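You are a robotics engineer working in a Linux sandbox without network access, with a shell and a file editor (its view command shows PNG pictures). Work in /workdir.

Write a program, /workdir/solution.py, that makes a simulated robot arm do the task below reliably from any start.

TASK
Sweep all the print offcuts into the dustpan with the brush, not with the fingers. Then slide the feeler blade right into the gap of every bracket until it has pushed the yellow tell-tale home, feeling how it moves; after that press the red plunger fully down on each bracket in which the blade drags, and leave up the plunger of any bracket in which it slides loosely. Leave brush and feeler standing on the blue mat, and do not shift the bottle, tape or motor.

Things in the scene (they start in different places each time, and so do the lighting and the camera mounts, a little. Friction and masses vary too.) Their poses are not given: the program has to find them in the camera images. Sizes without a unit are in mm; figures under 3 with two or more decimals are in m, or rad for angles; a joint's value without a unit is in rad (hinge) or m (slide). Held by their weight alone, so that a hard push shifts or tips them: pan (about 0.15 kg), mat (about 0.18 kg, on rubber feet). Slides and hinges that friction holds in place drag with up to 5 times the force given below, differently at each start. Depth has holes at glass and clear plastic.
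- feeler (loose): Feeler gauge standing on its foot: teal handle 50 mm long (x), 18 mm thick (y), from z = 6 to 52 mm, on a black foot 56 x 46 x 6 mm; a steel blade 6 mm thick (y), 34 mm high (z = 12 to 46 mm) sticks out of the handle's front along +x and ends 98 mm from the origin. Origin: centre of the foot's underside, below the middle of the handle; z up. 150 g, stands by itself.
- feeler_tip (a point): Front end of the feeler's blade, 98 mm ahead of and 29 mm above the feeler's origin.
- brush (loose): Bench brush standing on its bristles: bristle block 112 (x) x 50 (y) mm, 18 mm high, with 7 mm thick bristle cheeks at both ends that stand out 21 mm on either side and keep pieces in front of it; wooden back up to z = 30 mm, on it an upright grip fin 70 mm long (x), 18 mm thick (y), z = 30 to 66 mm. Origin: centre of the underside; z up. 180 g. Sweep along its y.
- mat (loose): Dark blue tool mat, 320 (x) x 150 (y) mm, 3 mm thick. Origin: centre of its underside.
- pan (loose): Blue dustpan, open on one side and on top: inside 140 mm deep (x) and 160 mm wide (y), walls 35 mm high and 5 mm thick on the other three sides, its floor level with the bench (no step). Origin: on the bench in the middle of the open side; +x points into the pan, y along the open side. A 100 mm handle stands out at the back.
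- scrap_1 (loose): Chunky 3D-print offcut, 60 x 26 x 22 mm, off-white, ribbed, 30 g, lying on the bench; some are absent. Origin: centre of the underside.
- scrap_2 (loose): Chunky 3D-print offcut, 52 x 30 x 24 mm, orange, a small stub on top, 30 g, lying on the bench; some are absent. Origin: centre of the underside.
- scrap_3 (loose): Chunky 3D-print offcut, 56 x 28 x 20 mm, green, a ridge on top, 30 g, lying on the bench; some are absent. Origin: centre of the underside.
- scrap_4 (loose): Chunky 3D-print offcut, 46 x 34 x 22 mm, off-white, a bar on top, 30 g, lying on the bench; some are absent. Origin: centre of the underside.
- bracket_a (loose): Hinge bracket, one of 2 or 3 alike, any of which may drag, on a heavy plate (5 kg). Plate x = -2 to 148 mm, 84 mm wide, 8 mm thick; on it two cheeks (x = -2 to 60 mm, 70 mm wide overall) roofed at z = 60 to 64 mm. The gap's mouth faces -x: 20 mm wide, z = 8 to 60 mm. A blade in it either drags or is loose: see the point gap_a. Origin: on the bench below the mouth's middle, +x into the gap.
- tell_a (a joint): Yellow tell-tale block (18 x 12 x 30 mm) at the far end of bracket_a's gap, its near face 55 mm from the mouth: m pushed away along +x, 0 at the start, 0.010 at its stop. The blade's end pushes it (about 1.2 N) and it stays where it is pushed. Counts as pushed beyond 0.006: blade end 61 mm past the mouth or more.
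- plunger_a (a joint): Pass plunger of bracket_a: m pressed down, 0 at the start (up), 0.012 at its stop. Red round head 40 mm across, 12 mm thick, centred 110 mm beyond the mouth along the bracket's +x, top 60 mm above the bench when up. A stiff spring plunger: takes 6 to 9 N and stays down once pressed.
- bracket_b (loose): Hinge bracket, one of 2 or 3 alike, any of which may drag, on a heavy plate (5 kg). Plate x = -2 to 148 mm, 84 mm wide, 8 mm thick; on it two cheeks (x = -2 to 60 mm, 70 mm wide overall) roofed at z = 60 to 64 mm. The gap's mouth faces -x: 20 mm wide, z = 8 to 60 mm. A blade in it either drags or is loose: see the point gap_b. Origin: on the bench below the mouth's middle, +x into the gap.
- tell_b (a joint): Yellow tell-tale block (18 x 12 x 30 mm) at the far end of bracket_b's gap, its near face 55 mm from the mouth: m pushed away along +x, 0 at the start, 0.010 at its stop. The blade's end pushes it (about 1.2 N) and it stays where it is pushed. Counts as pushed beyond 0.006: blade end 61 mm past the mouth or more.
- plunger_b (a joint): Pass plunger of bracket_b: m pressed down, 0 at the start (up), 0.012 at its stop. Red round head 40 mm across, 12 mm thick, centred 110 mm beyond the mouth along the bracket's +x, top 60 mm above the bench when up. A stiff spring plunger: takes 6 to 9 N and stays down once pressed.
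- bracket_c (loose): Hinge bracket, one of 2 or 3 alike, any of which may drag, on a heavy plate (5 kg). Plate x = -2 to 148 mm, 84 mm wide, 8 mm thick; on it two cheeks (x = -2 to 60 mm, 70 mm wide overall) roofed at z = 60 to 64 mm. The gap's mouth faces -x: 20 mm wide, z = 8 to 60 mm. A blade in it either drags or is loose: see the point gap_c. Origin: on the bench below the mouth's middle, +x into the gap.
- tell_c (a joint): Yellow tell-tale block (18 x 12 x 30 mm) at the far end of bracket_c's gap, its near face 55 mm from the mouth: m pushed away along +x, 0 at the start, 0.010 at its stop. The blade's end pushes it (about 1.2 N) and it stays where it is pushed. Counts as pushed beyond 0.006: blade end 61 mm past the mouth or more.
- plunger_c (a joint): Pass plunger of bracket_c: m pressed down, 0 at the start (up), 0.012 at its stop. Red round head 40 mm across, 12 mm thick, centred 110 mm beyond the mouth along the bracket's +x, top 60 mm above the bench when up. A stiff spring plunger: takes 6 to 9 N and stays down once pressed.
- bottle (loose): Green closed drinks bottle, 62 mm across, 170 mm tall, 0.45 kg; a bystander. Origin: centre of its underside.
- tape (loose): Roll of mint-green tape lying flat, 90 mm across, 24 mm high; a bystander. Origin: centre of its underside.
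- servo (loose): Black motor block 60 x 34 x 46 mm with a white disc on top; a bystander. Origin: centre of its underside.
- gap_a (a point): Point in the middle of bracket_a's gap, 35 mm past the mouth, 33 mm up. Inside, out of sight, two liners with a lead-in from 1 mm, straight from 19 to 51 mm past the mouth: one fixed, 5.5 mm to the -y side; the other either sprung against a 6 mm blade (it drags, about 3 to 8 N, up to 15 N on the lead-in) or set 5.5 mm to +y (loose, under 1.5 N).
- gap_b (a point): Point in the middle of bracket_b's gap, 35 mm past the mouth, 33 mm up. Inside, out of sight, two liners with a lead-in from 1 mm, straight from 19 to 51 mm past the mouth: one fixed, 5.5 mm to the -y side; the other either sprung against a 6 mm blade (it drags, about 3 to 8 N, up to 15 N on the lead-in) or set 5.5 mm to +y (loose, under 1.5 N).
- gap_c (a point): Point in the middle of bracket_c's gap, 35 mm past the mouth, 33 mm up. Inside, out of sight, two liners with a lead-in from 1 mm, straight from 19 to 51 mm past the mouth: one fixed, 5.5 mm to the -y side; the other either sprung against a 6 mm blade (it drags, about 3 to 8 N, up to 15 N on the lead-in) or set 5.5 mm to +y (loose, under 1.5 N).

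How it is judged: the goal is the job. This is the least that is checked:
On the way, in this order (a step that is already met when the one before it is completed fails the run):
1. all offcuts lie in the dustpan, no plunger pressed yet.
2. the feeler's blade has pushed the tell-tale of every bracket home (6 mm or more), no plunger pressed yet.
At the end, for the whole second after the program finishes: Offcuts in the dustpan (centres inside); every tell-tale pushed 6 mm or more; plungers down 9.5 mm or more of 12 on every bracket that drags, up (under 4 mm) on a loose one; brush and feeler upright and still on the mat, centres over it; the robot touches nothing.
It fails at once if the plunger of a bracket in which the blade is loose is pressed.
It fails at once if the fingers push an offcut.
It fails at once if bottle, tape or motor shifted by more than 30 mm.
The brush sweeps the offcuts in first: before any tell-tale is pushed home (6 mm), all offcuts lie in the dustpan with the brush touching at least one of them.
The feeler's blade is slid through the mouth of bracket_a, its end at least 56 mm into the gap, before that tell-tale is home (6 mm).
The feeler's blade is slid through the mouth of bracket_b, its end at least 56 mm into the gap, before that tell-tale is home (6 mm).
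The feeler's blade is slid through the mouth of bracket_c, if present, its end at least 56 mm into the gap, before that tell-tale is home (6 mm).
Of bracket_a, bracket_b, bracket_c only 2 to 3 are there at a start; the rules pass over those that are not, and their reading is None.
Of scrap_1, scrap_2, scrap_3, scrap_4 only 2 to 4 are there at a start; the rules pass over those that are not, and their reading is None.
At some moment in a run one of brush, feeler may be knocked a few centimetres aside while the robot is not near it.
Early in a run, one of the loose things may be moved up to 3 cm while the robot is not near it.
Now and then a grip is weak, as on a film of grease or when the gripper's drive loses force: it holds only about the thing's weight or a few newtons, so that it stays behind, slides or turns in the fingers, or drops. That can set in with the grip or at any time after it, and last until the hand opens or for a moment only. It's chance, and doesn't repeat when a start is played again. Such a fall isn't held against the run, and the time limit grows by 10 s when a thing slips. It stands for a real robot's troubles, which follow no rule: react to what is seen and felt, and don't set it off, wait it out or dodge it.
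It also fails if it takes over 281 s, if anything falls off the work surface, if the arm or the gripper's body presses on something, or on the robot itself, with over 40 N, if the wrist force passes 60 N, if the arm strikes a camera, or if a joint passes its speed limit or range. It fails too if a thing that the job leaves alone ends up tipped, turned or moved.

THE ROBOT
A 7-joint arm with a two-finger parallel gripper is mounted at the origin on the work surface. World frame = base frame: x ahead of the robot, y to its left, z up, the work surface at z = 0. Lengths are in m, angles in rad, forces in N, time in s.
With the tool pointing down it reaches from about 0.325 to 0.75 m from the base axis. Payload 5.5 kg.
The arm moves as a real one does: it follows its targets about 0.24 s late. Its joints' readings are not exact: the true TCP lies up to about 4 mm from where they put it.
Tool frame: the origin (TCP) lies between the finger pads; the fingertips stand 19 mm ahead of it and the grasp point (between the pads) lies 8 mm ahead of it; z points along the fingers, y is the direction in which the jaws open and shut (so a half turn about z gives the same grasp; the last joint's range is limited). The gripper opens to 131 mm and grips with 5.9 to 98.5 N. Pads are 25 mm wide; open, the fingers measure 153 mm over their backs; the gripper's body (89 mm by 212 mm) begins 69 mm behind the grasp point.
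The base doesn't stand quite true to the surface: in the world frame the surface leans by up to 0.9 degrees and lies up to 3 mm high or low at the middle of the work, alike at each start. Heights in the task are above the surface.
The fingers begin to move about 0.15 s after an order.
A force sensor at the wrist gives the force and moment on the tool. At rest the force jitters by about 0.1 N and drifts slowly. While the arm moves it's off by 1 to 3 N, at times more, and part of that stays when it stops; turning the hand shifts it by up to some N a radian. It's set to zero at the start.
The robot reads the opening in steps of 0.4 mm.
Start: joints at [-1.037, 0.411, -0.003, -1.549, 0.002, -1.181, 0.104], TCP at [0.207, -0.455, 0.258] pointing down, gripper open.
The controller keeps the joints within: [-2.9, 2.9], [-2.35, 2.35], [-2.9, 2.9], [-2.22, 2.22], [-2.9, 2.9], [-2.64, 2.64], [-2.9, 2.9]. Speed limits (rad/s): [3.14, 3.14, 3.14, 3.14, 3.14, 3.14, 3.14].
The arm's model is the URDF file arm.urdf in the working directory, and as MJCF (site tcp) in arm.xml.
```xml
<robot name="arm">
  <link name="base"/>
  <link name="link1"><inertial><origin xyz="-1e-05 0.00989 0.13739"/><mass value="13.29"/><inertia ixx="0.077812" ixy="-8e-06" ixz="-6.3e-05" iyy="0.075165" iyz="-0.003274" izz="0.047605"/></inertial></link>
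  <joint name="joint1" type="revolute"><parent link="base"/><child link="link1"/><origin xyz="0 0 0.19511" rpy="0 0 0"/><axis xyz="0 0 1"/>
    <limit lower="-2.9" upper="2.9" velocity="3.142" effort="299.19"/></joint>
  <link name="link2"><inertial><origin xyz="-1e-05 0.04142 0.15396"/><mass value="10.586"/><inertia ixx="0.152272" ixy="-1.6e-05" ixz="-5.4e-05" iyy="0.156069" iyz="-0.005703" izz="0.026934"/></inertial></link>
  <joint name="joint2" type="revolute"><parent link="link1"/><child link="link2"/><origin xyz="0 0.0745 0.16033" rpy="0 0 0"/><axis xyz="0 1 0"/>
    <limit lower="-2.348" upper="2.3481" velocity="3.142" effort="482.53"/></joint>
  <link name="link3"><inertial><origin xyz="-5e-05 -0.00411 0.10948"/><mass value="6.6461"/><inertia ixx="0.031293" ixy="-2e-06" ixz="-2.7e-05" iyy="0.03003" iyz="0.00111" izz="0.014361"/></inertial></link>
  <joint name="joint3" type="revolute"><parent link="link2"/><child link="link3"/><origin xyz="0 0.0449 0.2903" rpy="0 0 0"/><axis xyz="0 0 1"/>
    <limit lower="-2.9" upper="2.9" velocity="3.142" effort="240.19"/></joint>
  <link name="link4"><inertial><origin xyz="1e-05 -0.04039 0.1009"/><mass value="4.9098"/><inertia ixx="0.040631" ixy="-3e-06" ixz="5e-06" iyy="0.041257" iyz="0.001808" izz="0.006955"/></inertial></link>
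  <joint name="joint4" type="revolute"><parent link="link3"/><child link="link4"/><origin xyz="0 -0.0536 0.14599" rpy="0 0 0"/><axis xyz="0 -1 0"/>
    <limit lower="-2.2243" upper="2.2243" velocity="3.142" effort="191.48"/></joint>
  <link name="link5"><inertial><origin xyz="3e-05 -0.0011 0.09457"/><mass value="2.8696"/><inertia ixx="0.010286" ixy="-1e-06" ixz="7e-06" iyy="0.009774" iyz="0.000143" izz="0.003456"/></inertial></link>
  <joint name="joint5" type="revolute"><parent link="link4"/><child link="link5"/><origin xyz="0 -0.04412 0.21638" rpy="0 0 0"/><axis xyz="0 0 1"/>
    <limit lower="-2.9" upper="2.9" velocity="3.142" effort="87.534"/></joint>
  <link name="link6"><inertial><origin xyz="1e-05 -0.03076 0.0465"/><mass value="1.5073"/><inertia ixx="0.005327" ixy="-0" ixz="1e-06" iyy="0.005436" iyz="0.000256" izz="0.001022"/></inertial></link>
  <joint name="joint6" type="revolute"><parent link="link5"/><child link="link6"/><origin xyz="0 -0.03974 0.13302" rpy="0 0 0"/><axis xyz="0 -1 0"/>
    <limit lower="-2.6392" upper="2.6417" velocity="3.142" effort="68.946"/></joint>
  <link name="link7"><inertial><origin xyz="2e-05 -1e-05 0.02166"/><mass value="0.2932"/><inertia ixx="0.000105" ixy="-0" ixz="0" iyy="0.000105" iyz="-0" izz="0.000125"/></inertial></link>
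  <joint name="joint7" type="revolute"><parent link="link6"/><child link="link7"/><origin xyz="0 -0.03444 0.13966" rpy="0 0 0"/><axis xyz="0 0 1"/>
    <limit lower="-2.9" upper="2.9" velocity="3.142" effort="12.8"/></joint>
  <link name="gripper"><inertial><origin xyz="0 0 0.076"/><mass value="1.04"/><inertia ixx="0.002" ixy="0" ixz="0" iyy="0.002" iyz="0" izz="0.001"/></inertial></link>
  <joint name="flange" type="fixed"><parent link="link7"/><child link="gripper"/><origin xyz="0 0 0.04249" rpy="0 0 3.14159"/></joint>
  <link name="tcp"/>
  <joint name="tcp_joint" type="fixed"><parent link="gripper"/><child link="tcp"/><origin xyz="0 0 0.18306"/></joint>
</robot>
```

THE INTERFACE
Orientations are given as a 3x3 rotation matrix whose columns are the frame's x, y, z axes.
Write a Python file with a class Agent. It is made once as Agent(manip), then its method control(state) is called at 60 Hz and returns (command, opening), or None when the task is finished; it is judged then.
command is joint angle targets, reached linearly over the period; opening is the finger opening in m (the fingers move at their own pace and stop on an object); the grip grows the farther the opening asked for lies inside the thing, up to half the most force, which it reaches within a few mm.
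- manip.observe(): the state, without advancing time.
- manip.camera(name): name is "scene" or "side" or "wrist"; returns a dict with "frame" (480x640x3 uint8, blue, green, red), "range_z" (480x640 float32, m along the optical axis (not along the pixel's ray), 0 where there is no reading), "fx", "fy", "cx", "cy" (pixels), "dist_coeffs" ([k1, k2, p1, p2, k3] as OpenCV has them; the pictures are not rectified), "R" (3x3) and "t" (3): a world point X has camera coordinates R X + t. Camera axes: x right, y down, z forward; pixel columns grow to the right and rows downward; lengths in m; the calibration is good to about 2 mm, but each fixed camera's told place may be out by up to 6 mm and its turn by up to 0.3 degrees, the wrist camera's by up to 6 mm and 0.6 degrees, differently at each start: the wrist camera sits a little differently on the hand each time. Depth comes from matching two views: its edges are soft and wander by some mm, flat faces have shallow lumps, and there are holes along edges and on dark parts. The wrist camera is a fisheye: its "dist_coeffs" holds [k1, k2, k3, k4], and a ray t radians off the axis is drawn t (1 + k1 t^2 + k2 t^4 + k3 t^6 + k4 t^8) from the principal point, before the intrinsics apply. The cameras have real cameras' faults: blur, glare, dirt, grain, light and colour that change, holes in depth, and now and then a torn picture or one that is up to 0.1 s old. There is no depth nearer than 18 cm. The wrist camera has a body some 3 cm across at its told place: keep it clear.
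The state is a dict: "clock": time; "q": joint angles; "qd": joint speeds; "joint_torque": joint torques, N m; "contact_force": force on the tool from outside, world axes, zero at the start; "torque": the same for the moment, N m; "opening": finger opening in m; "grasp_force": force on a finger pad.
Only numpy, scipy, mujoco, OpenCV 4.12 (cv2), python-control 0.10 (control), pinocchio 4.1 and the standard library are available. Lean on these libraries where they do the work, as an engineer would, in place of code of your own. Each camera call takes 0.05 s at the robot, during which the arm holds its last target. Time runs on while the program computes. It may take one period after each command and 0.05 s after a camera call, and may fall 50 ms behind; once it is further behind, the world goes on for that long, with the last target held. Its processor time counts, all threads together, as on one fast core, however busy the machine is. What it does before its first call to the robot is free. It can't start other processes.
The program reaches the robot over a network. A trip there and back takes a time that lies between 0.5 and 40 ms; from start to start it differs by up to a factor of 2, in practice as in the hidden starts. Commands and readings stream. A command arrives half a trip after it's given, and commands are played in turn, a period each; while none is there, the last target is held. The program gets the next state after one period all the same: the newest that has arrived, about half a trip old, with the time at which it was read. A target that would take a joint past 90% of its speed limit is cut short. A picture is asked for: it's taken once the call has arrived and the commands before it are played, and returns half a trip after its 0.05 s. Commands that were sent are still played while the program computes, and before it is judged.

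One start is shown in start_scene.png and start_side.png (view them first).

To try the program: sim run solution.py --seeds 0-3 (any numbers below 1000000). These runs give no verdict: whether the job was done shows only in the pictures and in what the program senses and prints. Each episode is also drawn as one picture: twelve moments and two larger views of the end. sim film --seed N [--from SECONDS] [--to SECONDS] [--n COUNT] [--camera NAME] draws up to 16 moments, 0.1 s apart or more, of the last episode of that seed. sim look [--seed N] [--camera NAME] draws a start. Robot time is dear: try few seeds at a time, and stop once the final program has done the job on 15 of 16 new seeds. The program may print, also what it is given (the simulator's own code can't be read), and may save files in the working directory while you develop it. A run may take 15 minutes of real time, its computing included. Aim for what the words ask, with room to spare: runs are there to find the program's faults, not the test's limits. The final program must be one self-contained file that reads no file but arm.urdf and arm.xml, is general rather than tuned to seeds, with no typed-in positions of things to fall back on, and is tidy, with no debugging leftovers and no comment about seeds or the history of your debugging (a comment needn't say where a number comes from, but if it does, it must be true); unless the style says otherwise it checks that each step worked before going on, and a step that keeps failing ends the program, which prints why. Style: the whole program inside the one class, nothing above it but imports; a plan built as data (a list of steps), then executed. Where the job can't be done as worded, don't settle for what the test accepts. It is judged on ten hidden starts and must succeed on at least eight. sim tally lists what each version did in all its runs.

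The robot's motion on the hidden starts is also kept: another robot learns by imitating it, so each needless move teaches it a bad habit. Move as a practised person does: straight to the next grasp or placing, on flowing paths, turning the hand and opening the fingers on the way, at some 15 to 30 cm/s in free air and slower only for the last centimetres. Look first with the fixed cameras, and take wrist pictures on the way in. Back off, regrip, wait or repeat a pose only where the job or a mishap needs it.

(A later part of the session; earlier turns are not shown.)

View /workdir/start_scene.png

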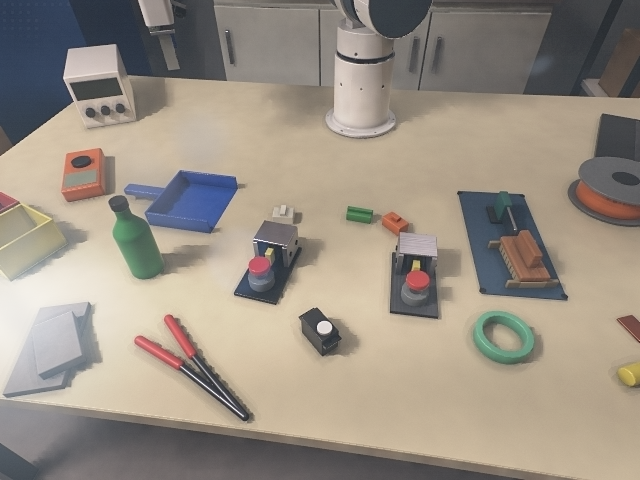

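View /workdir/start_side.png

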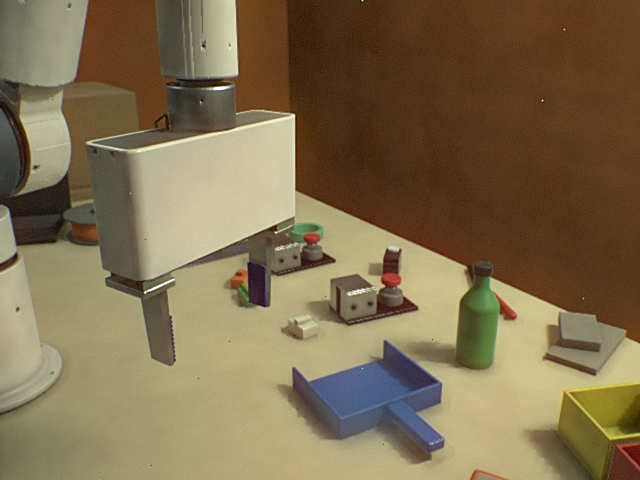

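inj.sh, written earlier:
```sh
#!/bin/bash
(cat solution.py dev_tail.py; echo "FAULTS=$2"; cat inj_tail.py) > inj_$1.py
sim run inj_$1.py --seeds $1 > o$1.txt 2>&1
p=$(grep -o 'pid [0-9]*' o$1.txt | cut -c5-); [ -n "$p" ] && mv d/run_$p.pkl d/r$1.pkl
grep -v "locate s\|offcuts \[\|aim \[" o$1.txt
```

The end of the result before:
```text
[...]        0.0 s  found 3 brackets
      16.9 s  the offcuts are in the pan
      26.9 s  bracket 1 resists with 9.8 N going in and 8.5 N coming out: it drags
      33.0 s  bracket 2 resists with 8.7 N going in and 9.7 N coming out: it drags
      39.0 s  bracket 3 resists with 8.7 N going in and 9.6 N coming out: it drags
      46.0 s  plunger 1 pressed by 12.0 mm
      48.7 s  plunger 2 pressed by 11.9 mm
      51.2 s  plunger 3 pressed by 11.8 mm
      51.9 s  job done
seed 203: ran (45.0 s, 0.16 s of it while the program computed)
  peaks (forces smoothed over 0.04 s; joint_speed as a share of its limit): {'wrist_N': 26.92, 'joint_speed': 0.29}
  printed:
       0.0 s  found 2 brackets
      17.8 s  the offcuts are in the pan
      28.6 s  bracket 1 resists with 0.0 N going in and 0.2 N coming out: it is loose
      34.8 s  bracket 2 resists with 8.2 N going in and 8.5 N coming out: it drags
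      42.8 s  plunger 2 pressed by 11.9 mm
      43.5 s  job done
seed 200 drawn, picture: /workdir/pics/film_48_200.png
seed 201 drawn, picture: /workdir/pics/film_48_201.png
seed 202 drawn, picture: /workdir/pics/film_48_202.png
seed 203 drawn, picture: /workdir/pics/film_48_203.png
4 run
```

```bash
cd /workdir && cat > ends.py <<'P'
import sys,glob,cv2,numpy as np,os
rows=[]
for s in sys.argv[1:]:
    im=cv2.imread(max(glob.glob(f'pics/film_*_{s}.png'),key=os.path.getmtime))
    side=cv2.resize(im[820:1100,690:1110],(600,400),interpolation=cv2.INTER_CUBIC)
    a=cv2.resize(im[70:180,30:270],(436,200),interpolation=cv2.INTER_CUBIC);b=cv2.resize(im[520:630,930:1170],(436,200),interpolation=cv2.INTER_CUBIC)
    w=cv2.resize(im[675:1075,40:560],(520,400))
    r=np.hstack([np.vstack([a,b]),w,side]);cv2.putText(r,s,(5,25),0,.9,(0,0,255),2);rows.append(r)
cv2.imwrite('m.png',np.vstack(rows))
P
python3 ends.py 200 201 202 203
```

View /workdir/m.png

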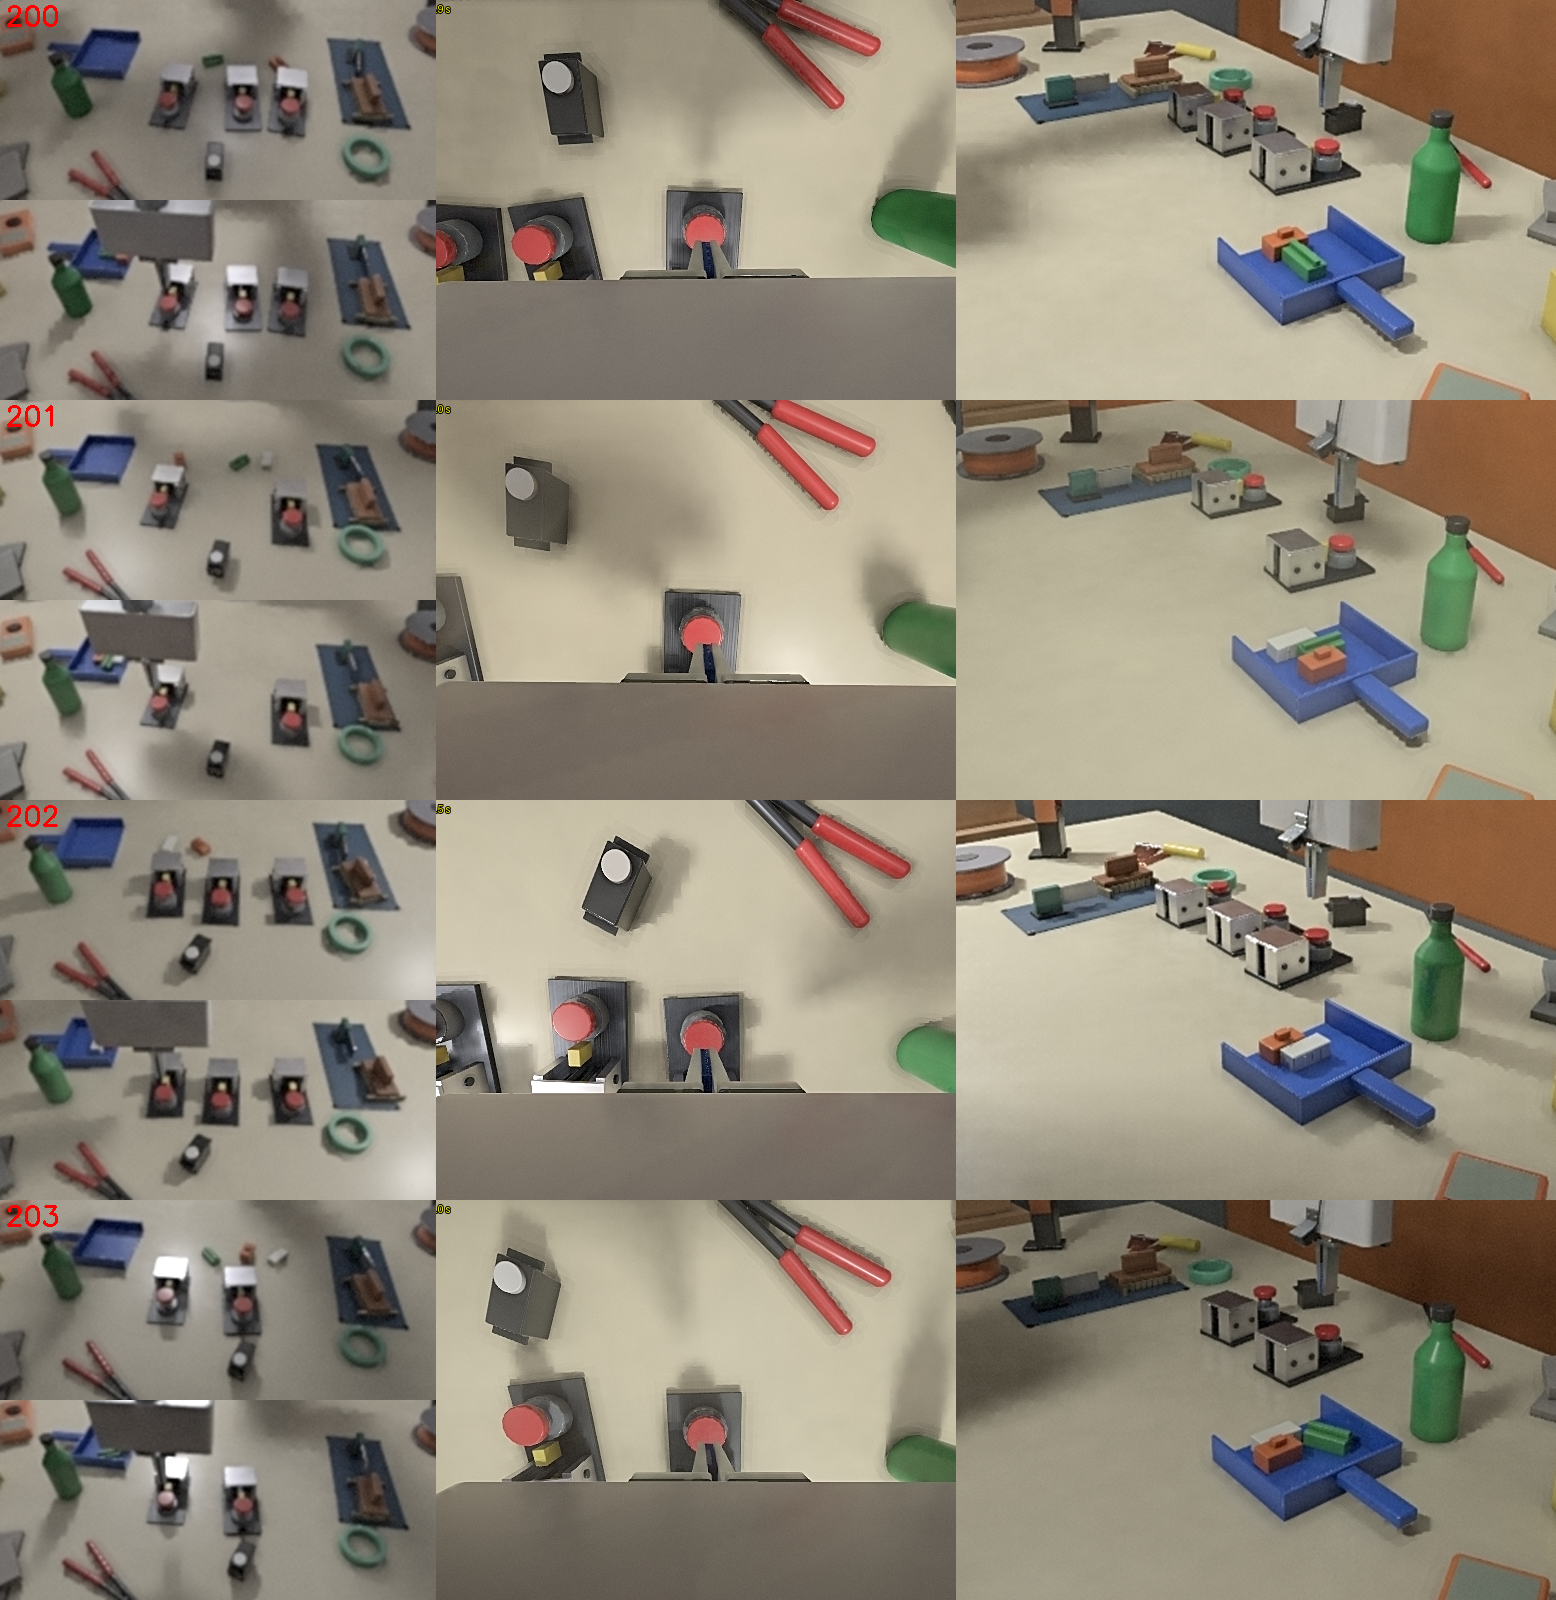

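```bash
cd /workdir && sim run solution.py --seeds 204-207 && python3 ends.py 204 205 206 207
```

View /workdir/m.png

```text
seed 204: ran (61.25 s, 0.23 s of it while the program computed)
  peaks (forces smoothed over 0.04 s; joint_speed as a share of its limit): {'wrist_N': 50.39, 'joint_speed': 0.29}
  printed:
       0.0 s  found 3 brackets
       6.5 s  sweep: the grip on the brush went weak
      11.3 s  sweep: the grip on the brush went weak
      24.0 s  the offcuts are in the pan
      33.9 s  bracket 1 resists with 8.6 N going in and 8.7 N coming out: it drags
      40.3 s  bracket 2 resists with 10.1 N going in and 10.8 N coming out: it drags
      46.5 s  bracket 3 resists with 10.0 N going in and 10.0 N coming out: it drags
      53.7 s  plunger 1 pressed by 12.0 mm
      56.4 s  plunger 2 pressed by 11.8 mm
      59.0 s  plunger 3 pressed by 12.0 mm
      59.7 s  job done
seed 205: ran (50.17 s, 0.19 s of it while the program computed)
  peaks (forces smoothed over 0.04 s; joint_speed as a share of its limit): {'wrist_N': 26.43, 'joint_speed': 0.28}
  printed:
       0.0 s  found 2 brackets
      20.6 s  the offcuts are in the pan
      23.9 s  gauge: the grip on the feeler went weak
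      33.3 s  bracket 1 resists with -0.1 N going in and 0.2 N coming out: it is loose
      40.1 s  bracket 2 resists with 10.0 N going in and 11.8 N coming out: it drags
      48.0 s  plunger 2 pressed by 12.0 mm
      48.6 s  job done
seed 206: ran (46.86 s, 0.22 s of it while the program computed)
  peaks (forces smoothed over 0.04 s; joint_speed as a share of its limit): {'wrist_N': 25.54, 'joint_speed': 0.29}
  printed:
       0.0 s  found 2 brackets
      17.3 s  the offcuts are in the pan
      28.4 s  bracket 1 resists with 9.6 N going in and 10.5 N coming out: it drags
      34.5 s  bracket 2 resists with 5.5 N going in and 10.1 N coming out: it drags
      41.9 s  plunger 1 pressed by 11.9 mm
      44.6 s  plunger 2 pressed by 11.8 mm
      45.3 s  job done
seed 207: ran (54.01 s, 0.27 s of it while the program computed)
  peaks (forces smoothed over 0.04 s; joint_speed as a share of its limit): {'wrist_N': 26.34, 'joint_speed': 0.28}
  printed:
       0.0 s  found 3 brackets
      16.8 s  the offcuts are in the pan
      27.2 s  bracket 1 resists with 13.5 N going in and 11.6 N coming out: it drags
      33.4 s  bracket 2 resists with 11.9 N going in and 13.6 N coming out: it drags
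      39.6 s  bracket 3 resists with 11.5 N going in and 13.3 N coming out: it drags
      46.5 s  plunger 1 pressed by 11.9 mm
      49.2 s  plunger 2 pressed by 11.9 mm
      51.8 s  plunger 3 pressed by 12.0 mm
      52.5 s  job done
seed 204 drawn, picture: /workdir/pics/film_52_204.png
seed 205 drawn, picture: /workdir/pics/film_52_205.png
seed 206 drawn, picture: /workdir/pics/film_52_206.png
seed 207 drawn, picture: /workdir/pics/film_52_207.png
4 run
```

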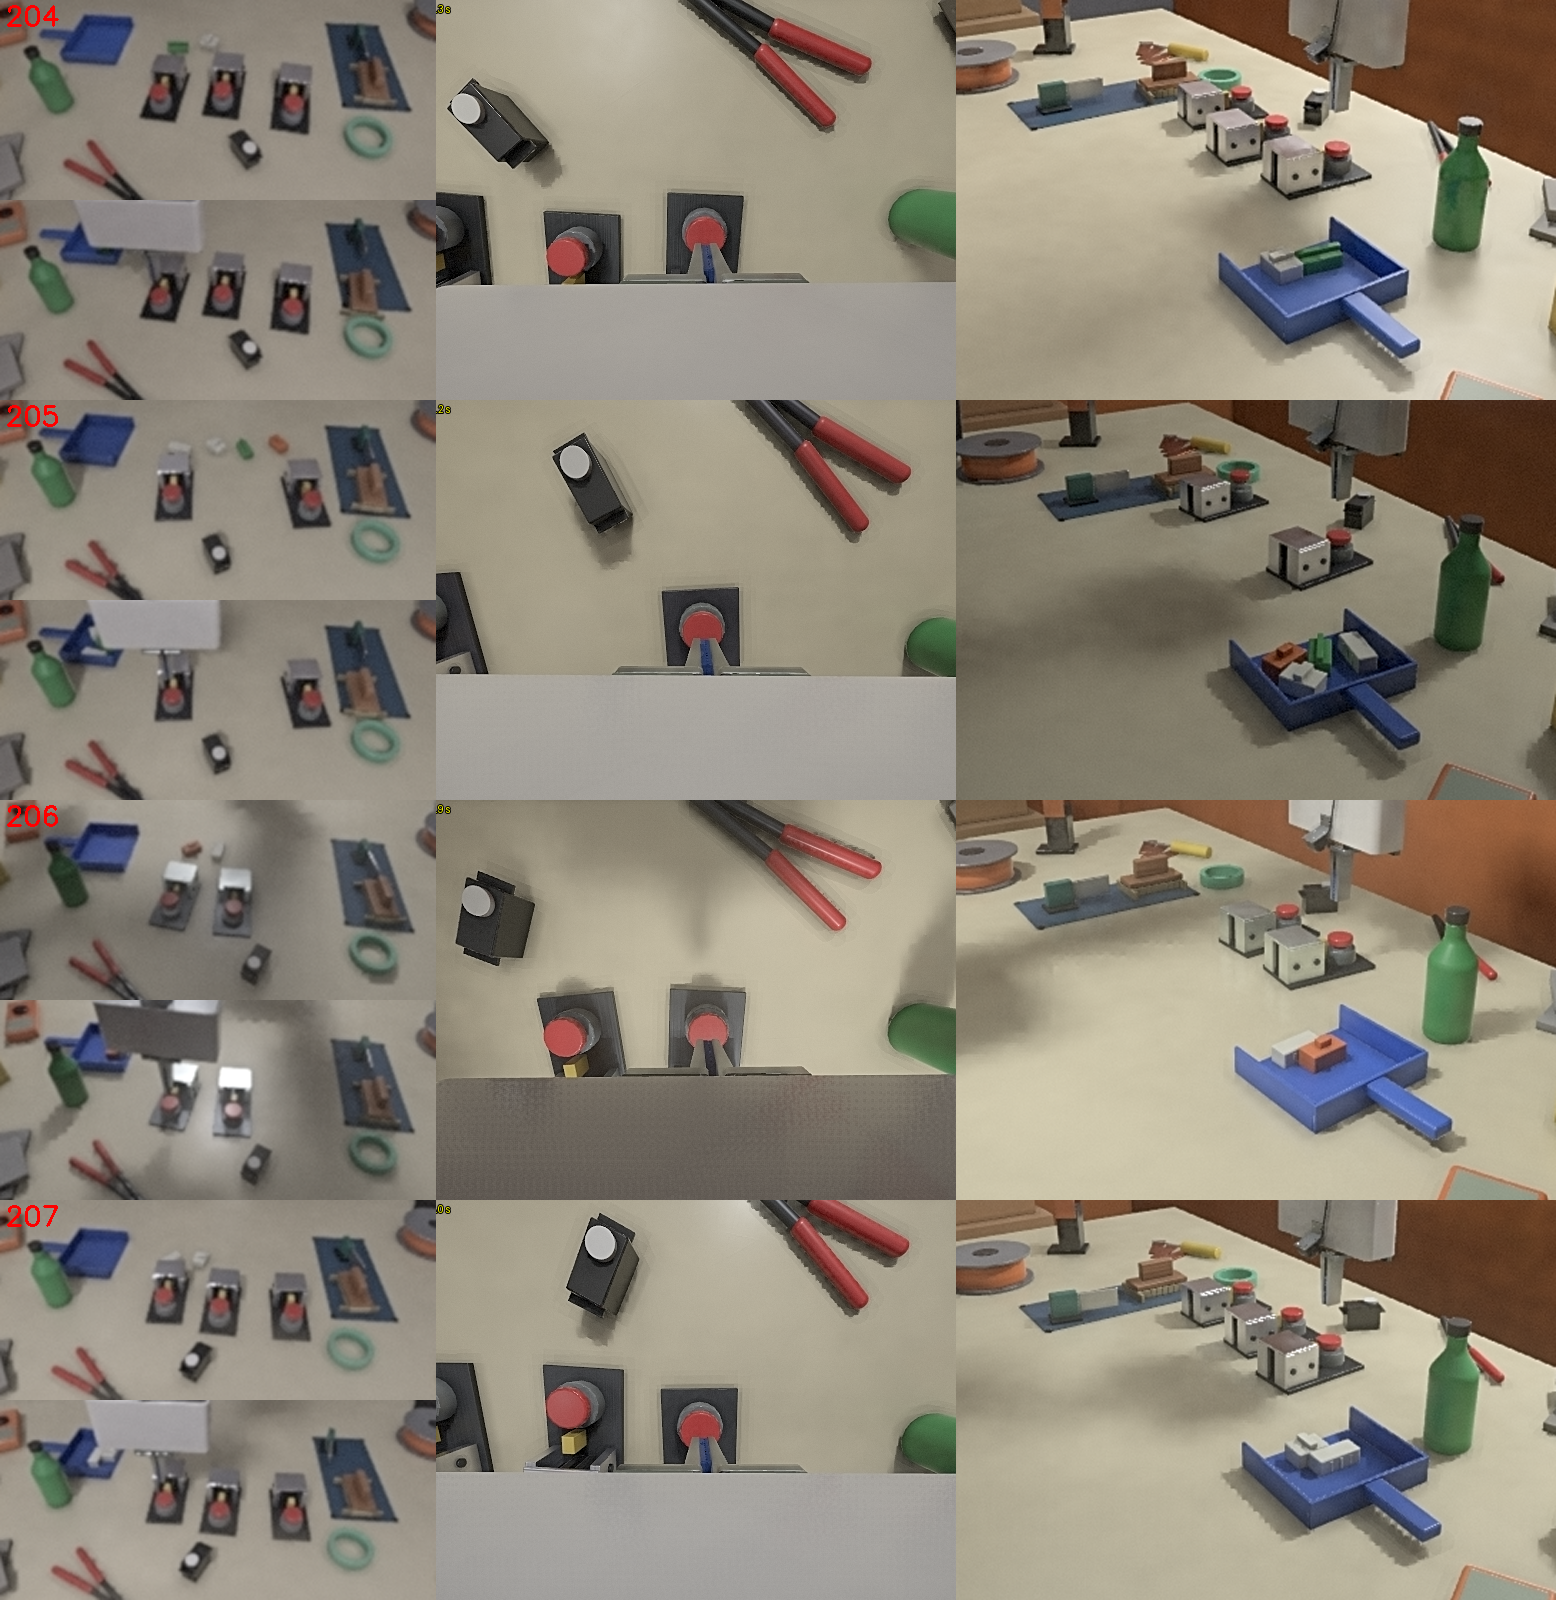

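```bash
cd /workdir && sim film --seed 204 --from 5.6 --to 13.1 --n 16 --camera side; ls -la d/r*.pkl; python3 - <<'P'
import pickle,glob,numpy as np
for f in sorted(glob.glob('d/r*.pkl')):
    try:
        d=pickle.load(open(f,'rb'));L=d['log'];out=[]
        for b in d['A']['brackets']:
            c,s=np.cos(b[2]),np.sin(b[2]);R=np.array([[c,-s],[s,c]])
            loc=(L[:,1:3]-b[:2])@R;dep=loc[:,0]+.092
            m=(dep>.03)&(dep<.05)&(abs(loc[:,1])<.01)&(L[:,3]<.06)&(abs(L[:,15]-.018)<.003)
            v=np.gradient(dep)
            if m.sum()<10:out.append(None);continue
            F=L[:,9:11]@R
            out.append(f"drag {(np.median(F[m&(v<0),0])-np.median(F[m&(v>0),0]))/2:5.1f} lat {np.median(loc[m,1])*1e3:4.1f}")
        print(f,out)
    except Exception as e:print(f,e)
P
```

```text
picture: /workdir/pics/part_6_204.png
-rw-r--r-- 1 agent agent 12573043 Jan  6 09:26 d/r0.pkl
-rw-r--r-- 1 agent agent  7887616 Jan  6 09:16 d/r1.pkl
-rw-r--r-- 1 agent agent 14760325 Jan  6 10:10 d/r101.pkl
-rw-r--r-- 1 agent agent 15793543 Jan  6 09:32 d/r12.pkl
-rw-r--r-- 1 agent agent  8618547 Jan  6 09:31 d/r13.pkl
-rw-r--r-- 1 agent agent 10763468 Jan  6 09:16 d/r2.pkl
-rw-r--r-- 1 agent agent 11711629 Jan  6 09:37 d/r3.pkl
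-rw-r--r-- 1 agent agent 12604992 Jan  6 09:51 d/r4.pkl
-rw-r--r-- 1 agent agent 13123509 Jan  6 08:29 d/r5.pkl
-rw-r--r-- 1 agent agent 15891635 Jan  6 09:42 d/r7.pkl
-rw-r--r-- 1 agent agent 10811535 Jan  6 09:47 d/r8.pkl
d/r0.pkl [None, None]
d/r1.pkl ['drag  -0.1 lat  0.2', 'drag  11.3 lat -2.8', 'drag  -0.0 lat  0.2']
d/r101.pkl ['drag  11.5 lat -3.4', 'drag  11.8 lat -3.5']
d/r12.pkl ['drag  10.4 lat -2.0', 'drag   0.1 lat  0.1']
d/r13.pkl ['drag   0.1 lat  0.0', 'drag  12.3 lat -2.3']
d/r2.pkl ['drag   8.3 lat -2.3', 'drag   8.4 lat -2.2', 'drag   7.9 lat -2.0']
d/r3.pkl ['drag  12.3 lat -2.3', 'drag  11.4 lat -2.5', 'drag   0.1 lat  0.2']
d/r4.pkl ['drag  11.5 lat -3.3', 'drag  12.0 lat -2.8', 'drag  -0.0 lat -0.0']
d/r5.pkl ['drag   7.1 lat -2.4', 'drag   7.3 lat -1.3']
d/r7.pkl ['drag   9.6 lat -2.5', 'drag   9.3 lat -3.0', 'drag   9.6 lat -3.3']
d/r8.pkl ['drag  10.3 lat -1.9', None, None]
```

View /workdir/pics/part_6_204.png

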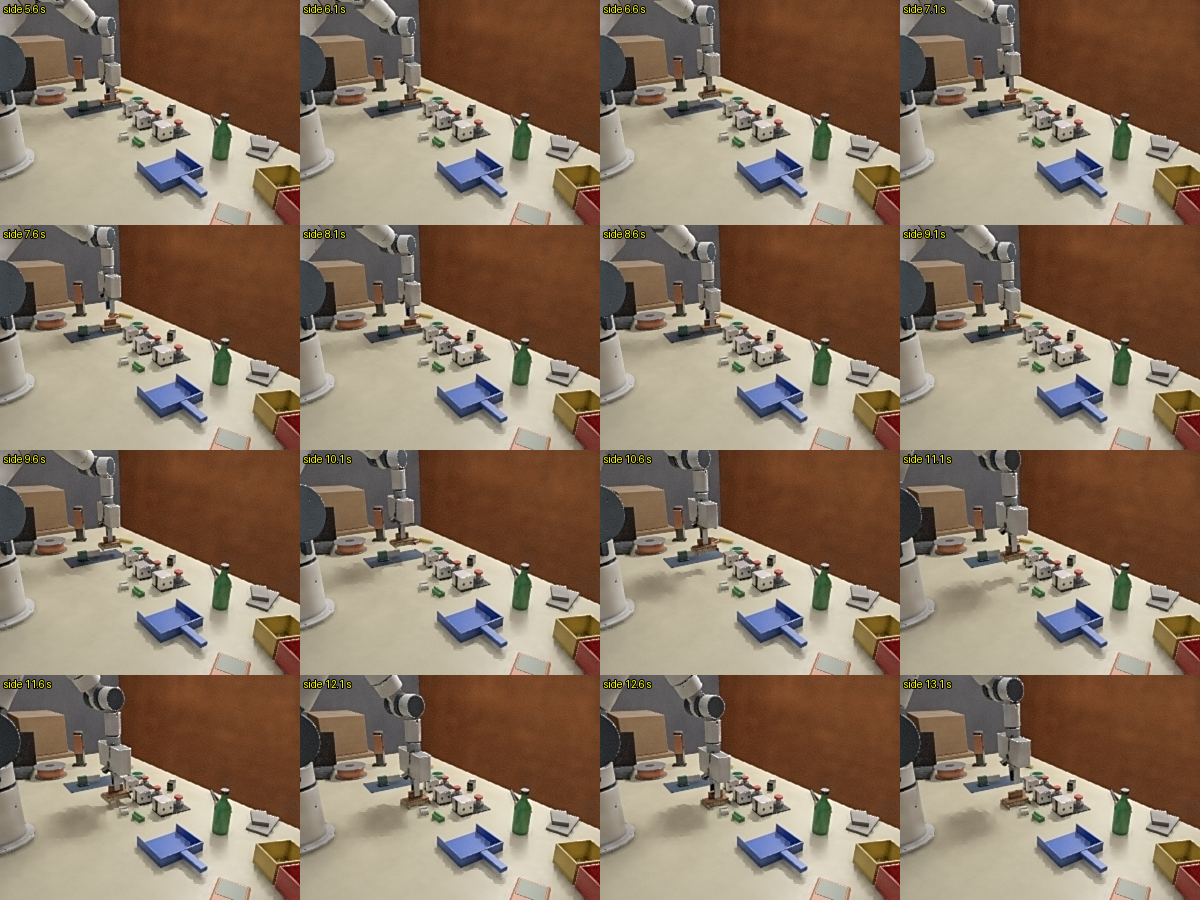

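```bash
cd /workdir && sim film --seed 204 --from 10.9 --to 12.7 --n 16 --camera side; sim film --seed 204 --from 6.2 --to 9.2 --n 16 --camera wrist; python3 - <<'P'
import cv2,glob,os,numpy as np
fs=sorted(glob.glob('/workdir/pics/part_*_204.png'),key=os.path.getmtime)
im=cv2.imread(fs[-2]);t=[]
for k in range(16):
    y,x=k//4*225,k%4*300
    c=cv2.resize(im[y+70:y+145,x+70:x+170],(300,225),interpolation=cv2.INTER_CUBIC);c[:14,:80]=im[y:y+14,x:x+80];t.append(c)
cv2.imwrite('/workdir/m.png',np.vstack([np.hstack(t[i:i+4]) for i in range(0,16,4)]+[cv2.imread(fs[-1])]))
P
```

View /workdir/m.png

```text
picture: /workdir/pics/part_7_204.png
picture: /workdir/pics/part_8_204.png
```

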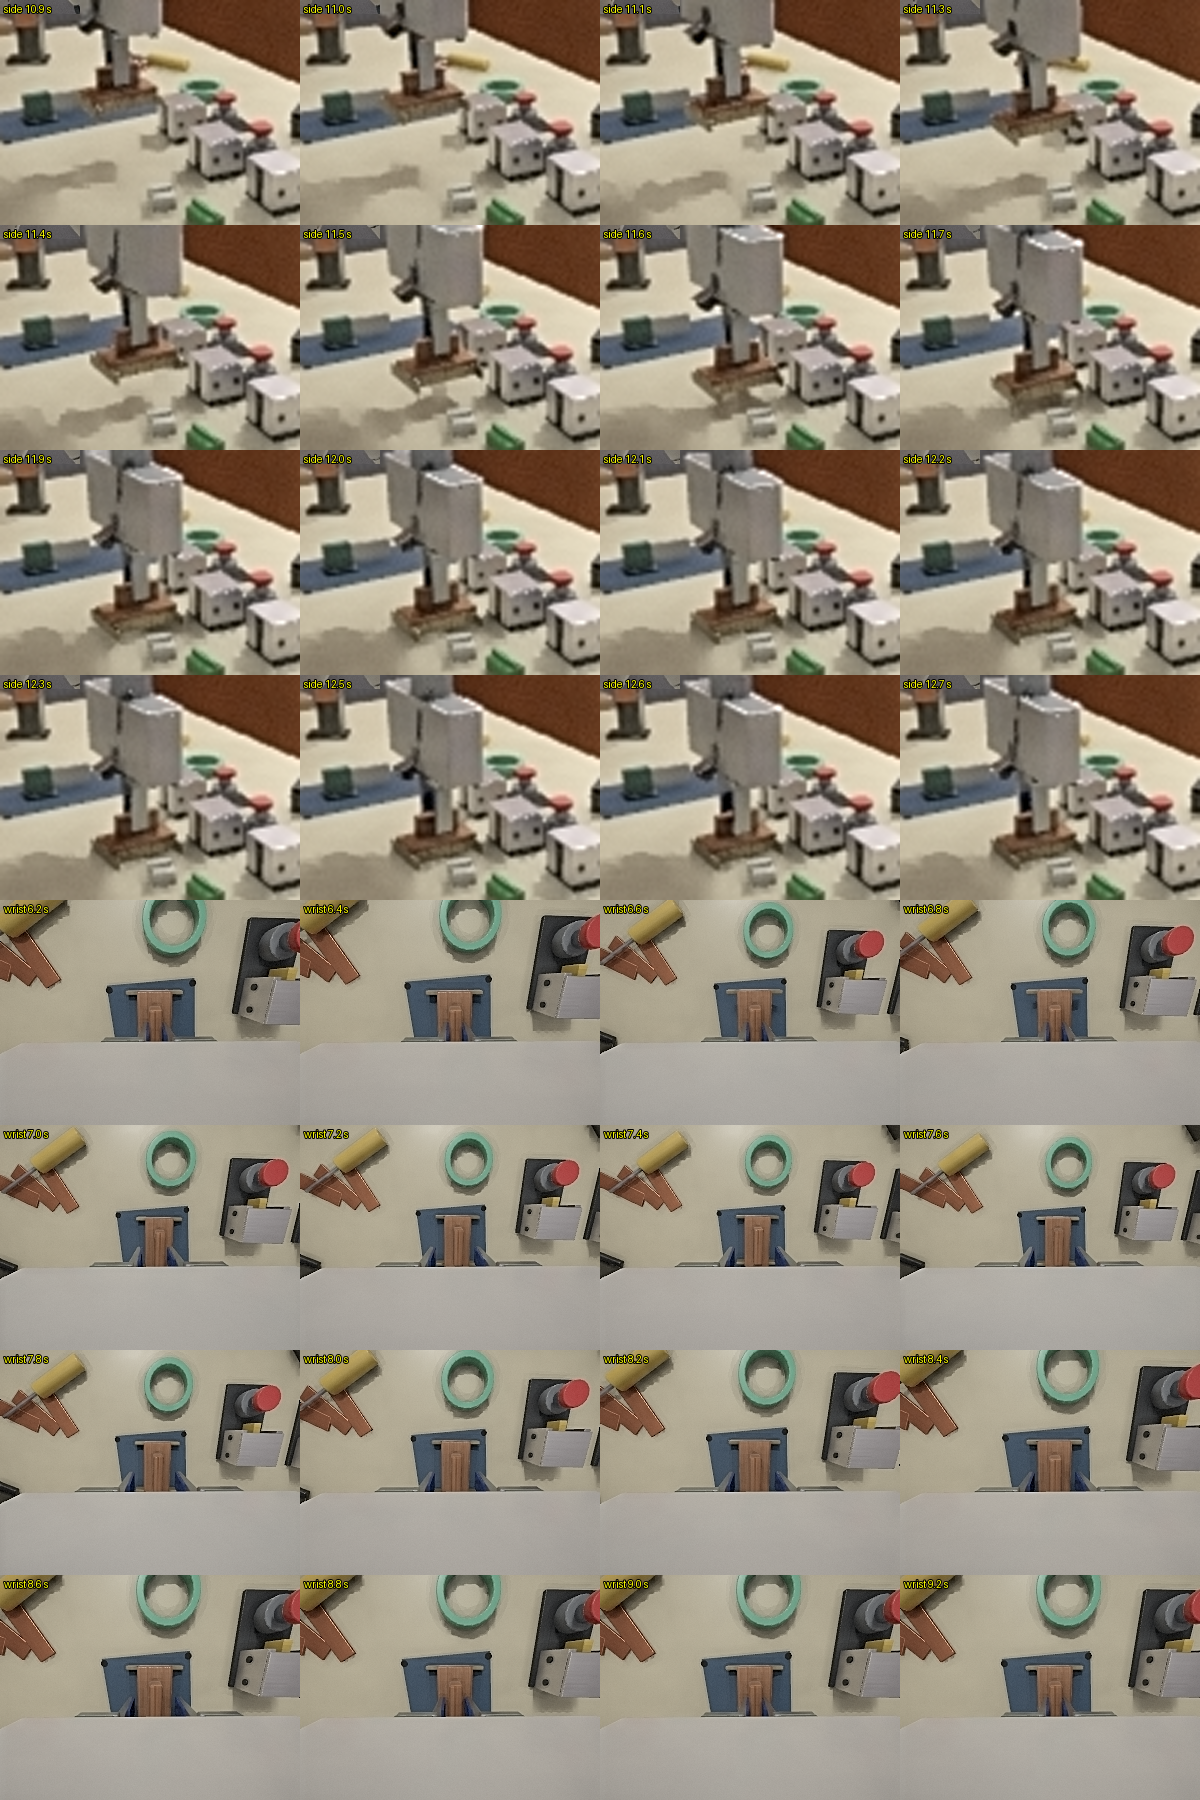

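```bash
cd /workdir && cat inj.sh; cat inj*.py 2>/dev/null | head -40; cat pl.py
```

```text
#!/bin/bash
(cat solution.py dev_tail.py; echo "FAULTS=$2"; cat inj_tail.py) > inj_$1.py
sim run inj_$1.py --seeds $1 > o$1.txt 2>&1
p=$(grep -o 'pid [0-9]*' o$1.txt | cut -c5-); [ -n "$p" ] && mv d/run_$p.pkl d/r$1.pkl
grep -v "locate s\|offcuts \[\|aim \[" o$1.txt
from collections import deque
from types import SimpleNamespace

import cv2
import mujoco
import numpy as np
from scipy.spatial.transform import Rotation


class Agent:
    """Sweeps the offcuts into the pan, gauges every bracket and presses those that drag.

    Poses are in the bench frame, the world frame levelled to the bench: (x, y, yaw) for a thing,
    (x, y, z, yaw) for the hand. Steps are generators that yield once a control period.
    """

    class Mishap(Exception):
        """A step did not work out and has to be tried again."""

    class Slip(Mishap):
        """The tool is no longer held as it was gripped."""

    PERIOD = 1 / 60
    TRIES, STROKES = 5, 7
    FAST, CARRY, NEAR, SWEEP, SLIDE, CREEP = 0.27, 0.22, 0.10, 0.12, 0.04, 0.015  # m/s
    BUMP = (18.0, 11.0)  # N sideways and upright: more than a step expects unless it says so
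    IN_GAP = (38.0, 24.0)
    OPEN, AJAR, SHUT = 0.060, 0.038, 0.008
    FINGERTIP = 0.019
    MAT_TOP = 0.003
    FEELER_LIFT = 0.008
    BRUSH_LIFT = 0.009  # any lower, and the wooden back can clamp an offcut to the bench
    BRUSH_FACE, BLADE_END = 0.025, 0.098
    PAN_DEPTH, PAN_PLAY = 0.140, 0.016
    GATE, STROKE_END = -0.065, -0.017  # the brush's x in the pan's frame: squared up, and at the end
    PLUNGER = (0.110, 0.0)
    CELL, MATCH_CELL, MATCH_TURN = 0.002, 0.004, np.pi / 45
    WORKSPACE = np.array([0.52, 0.0]), (0.26, 0.50)  # centre and half size of the area searched

    # grip: the TCP's (x, z) in the tool's frame. rest: its place on the mat, in the mat's frame.
import sys,pickle,numpy as np,matplotlib;matplotlib.use('Agg');import matplotlib.pyplot as plt
d=pickle.load(open(f'd/r{sys.argv[1]}.pkl','rb'));L=np.array(d['log'])
if len(sys.argv)>2:L=L[(L[:,0]>float(sys.argv[2]))&(L[:,0]<float(sys.argv[3]))]
t=L[:,0];f,a=plt.subplots(7,1,figsize=(18,15),sharex=True)
for i in range(3):a[i].plot(t,L[:,1+i]*1e3,t,(L[:,5+i]+L[:,17+i])*1e3,'--')
a[3].plot(t,L[:,9:12]);a[4].plot(t,L[:,12:15]);a[5].plot(t,L[:,15]*1e3,t,L[:,16])
a[6].plot(t[3:],np.linalg.norm(L[3:,1:4]-L[:-3,1:4],axis=1)/(t[3:]-t[:-3]))
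for p in d['pics']:
    if t[0]<p['t']<t[-1]:a[6].axvline(p['t'],c='r')
for x in a:x.grid()
plt.tight_layout();plt.savefig('m.png',dpi=85)
```

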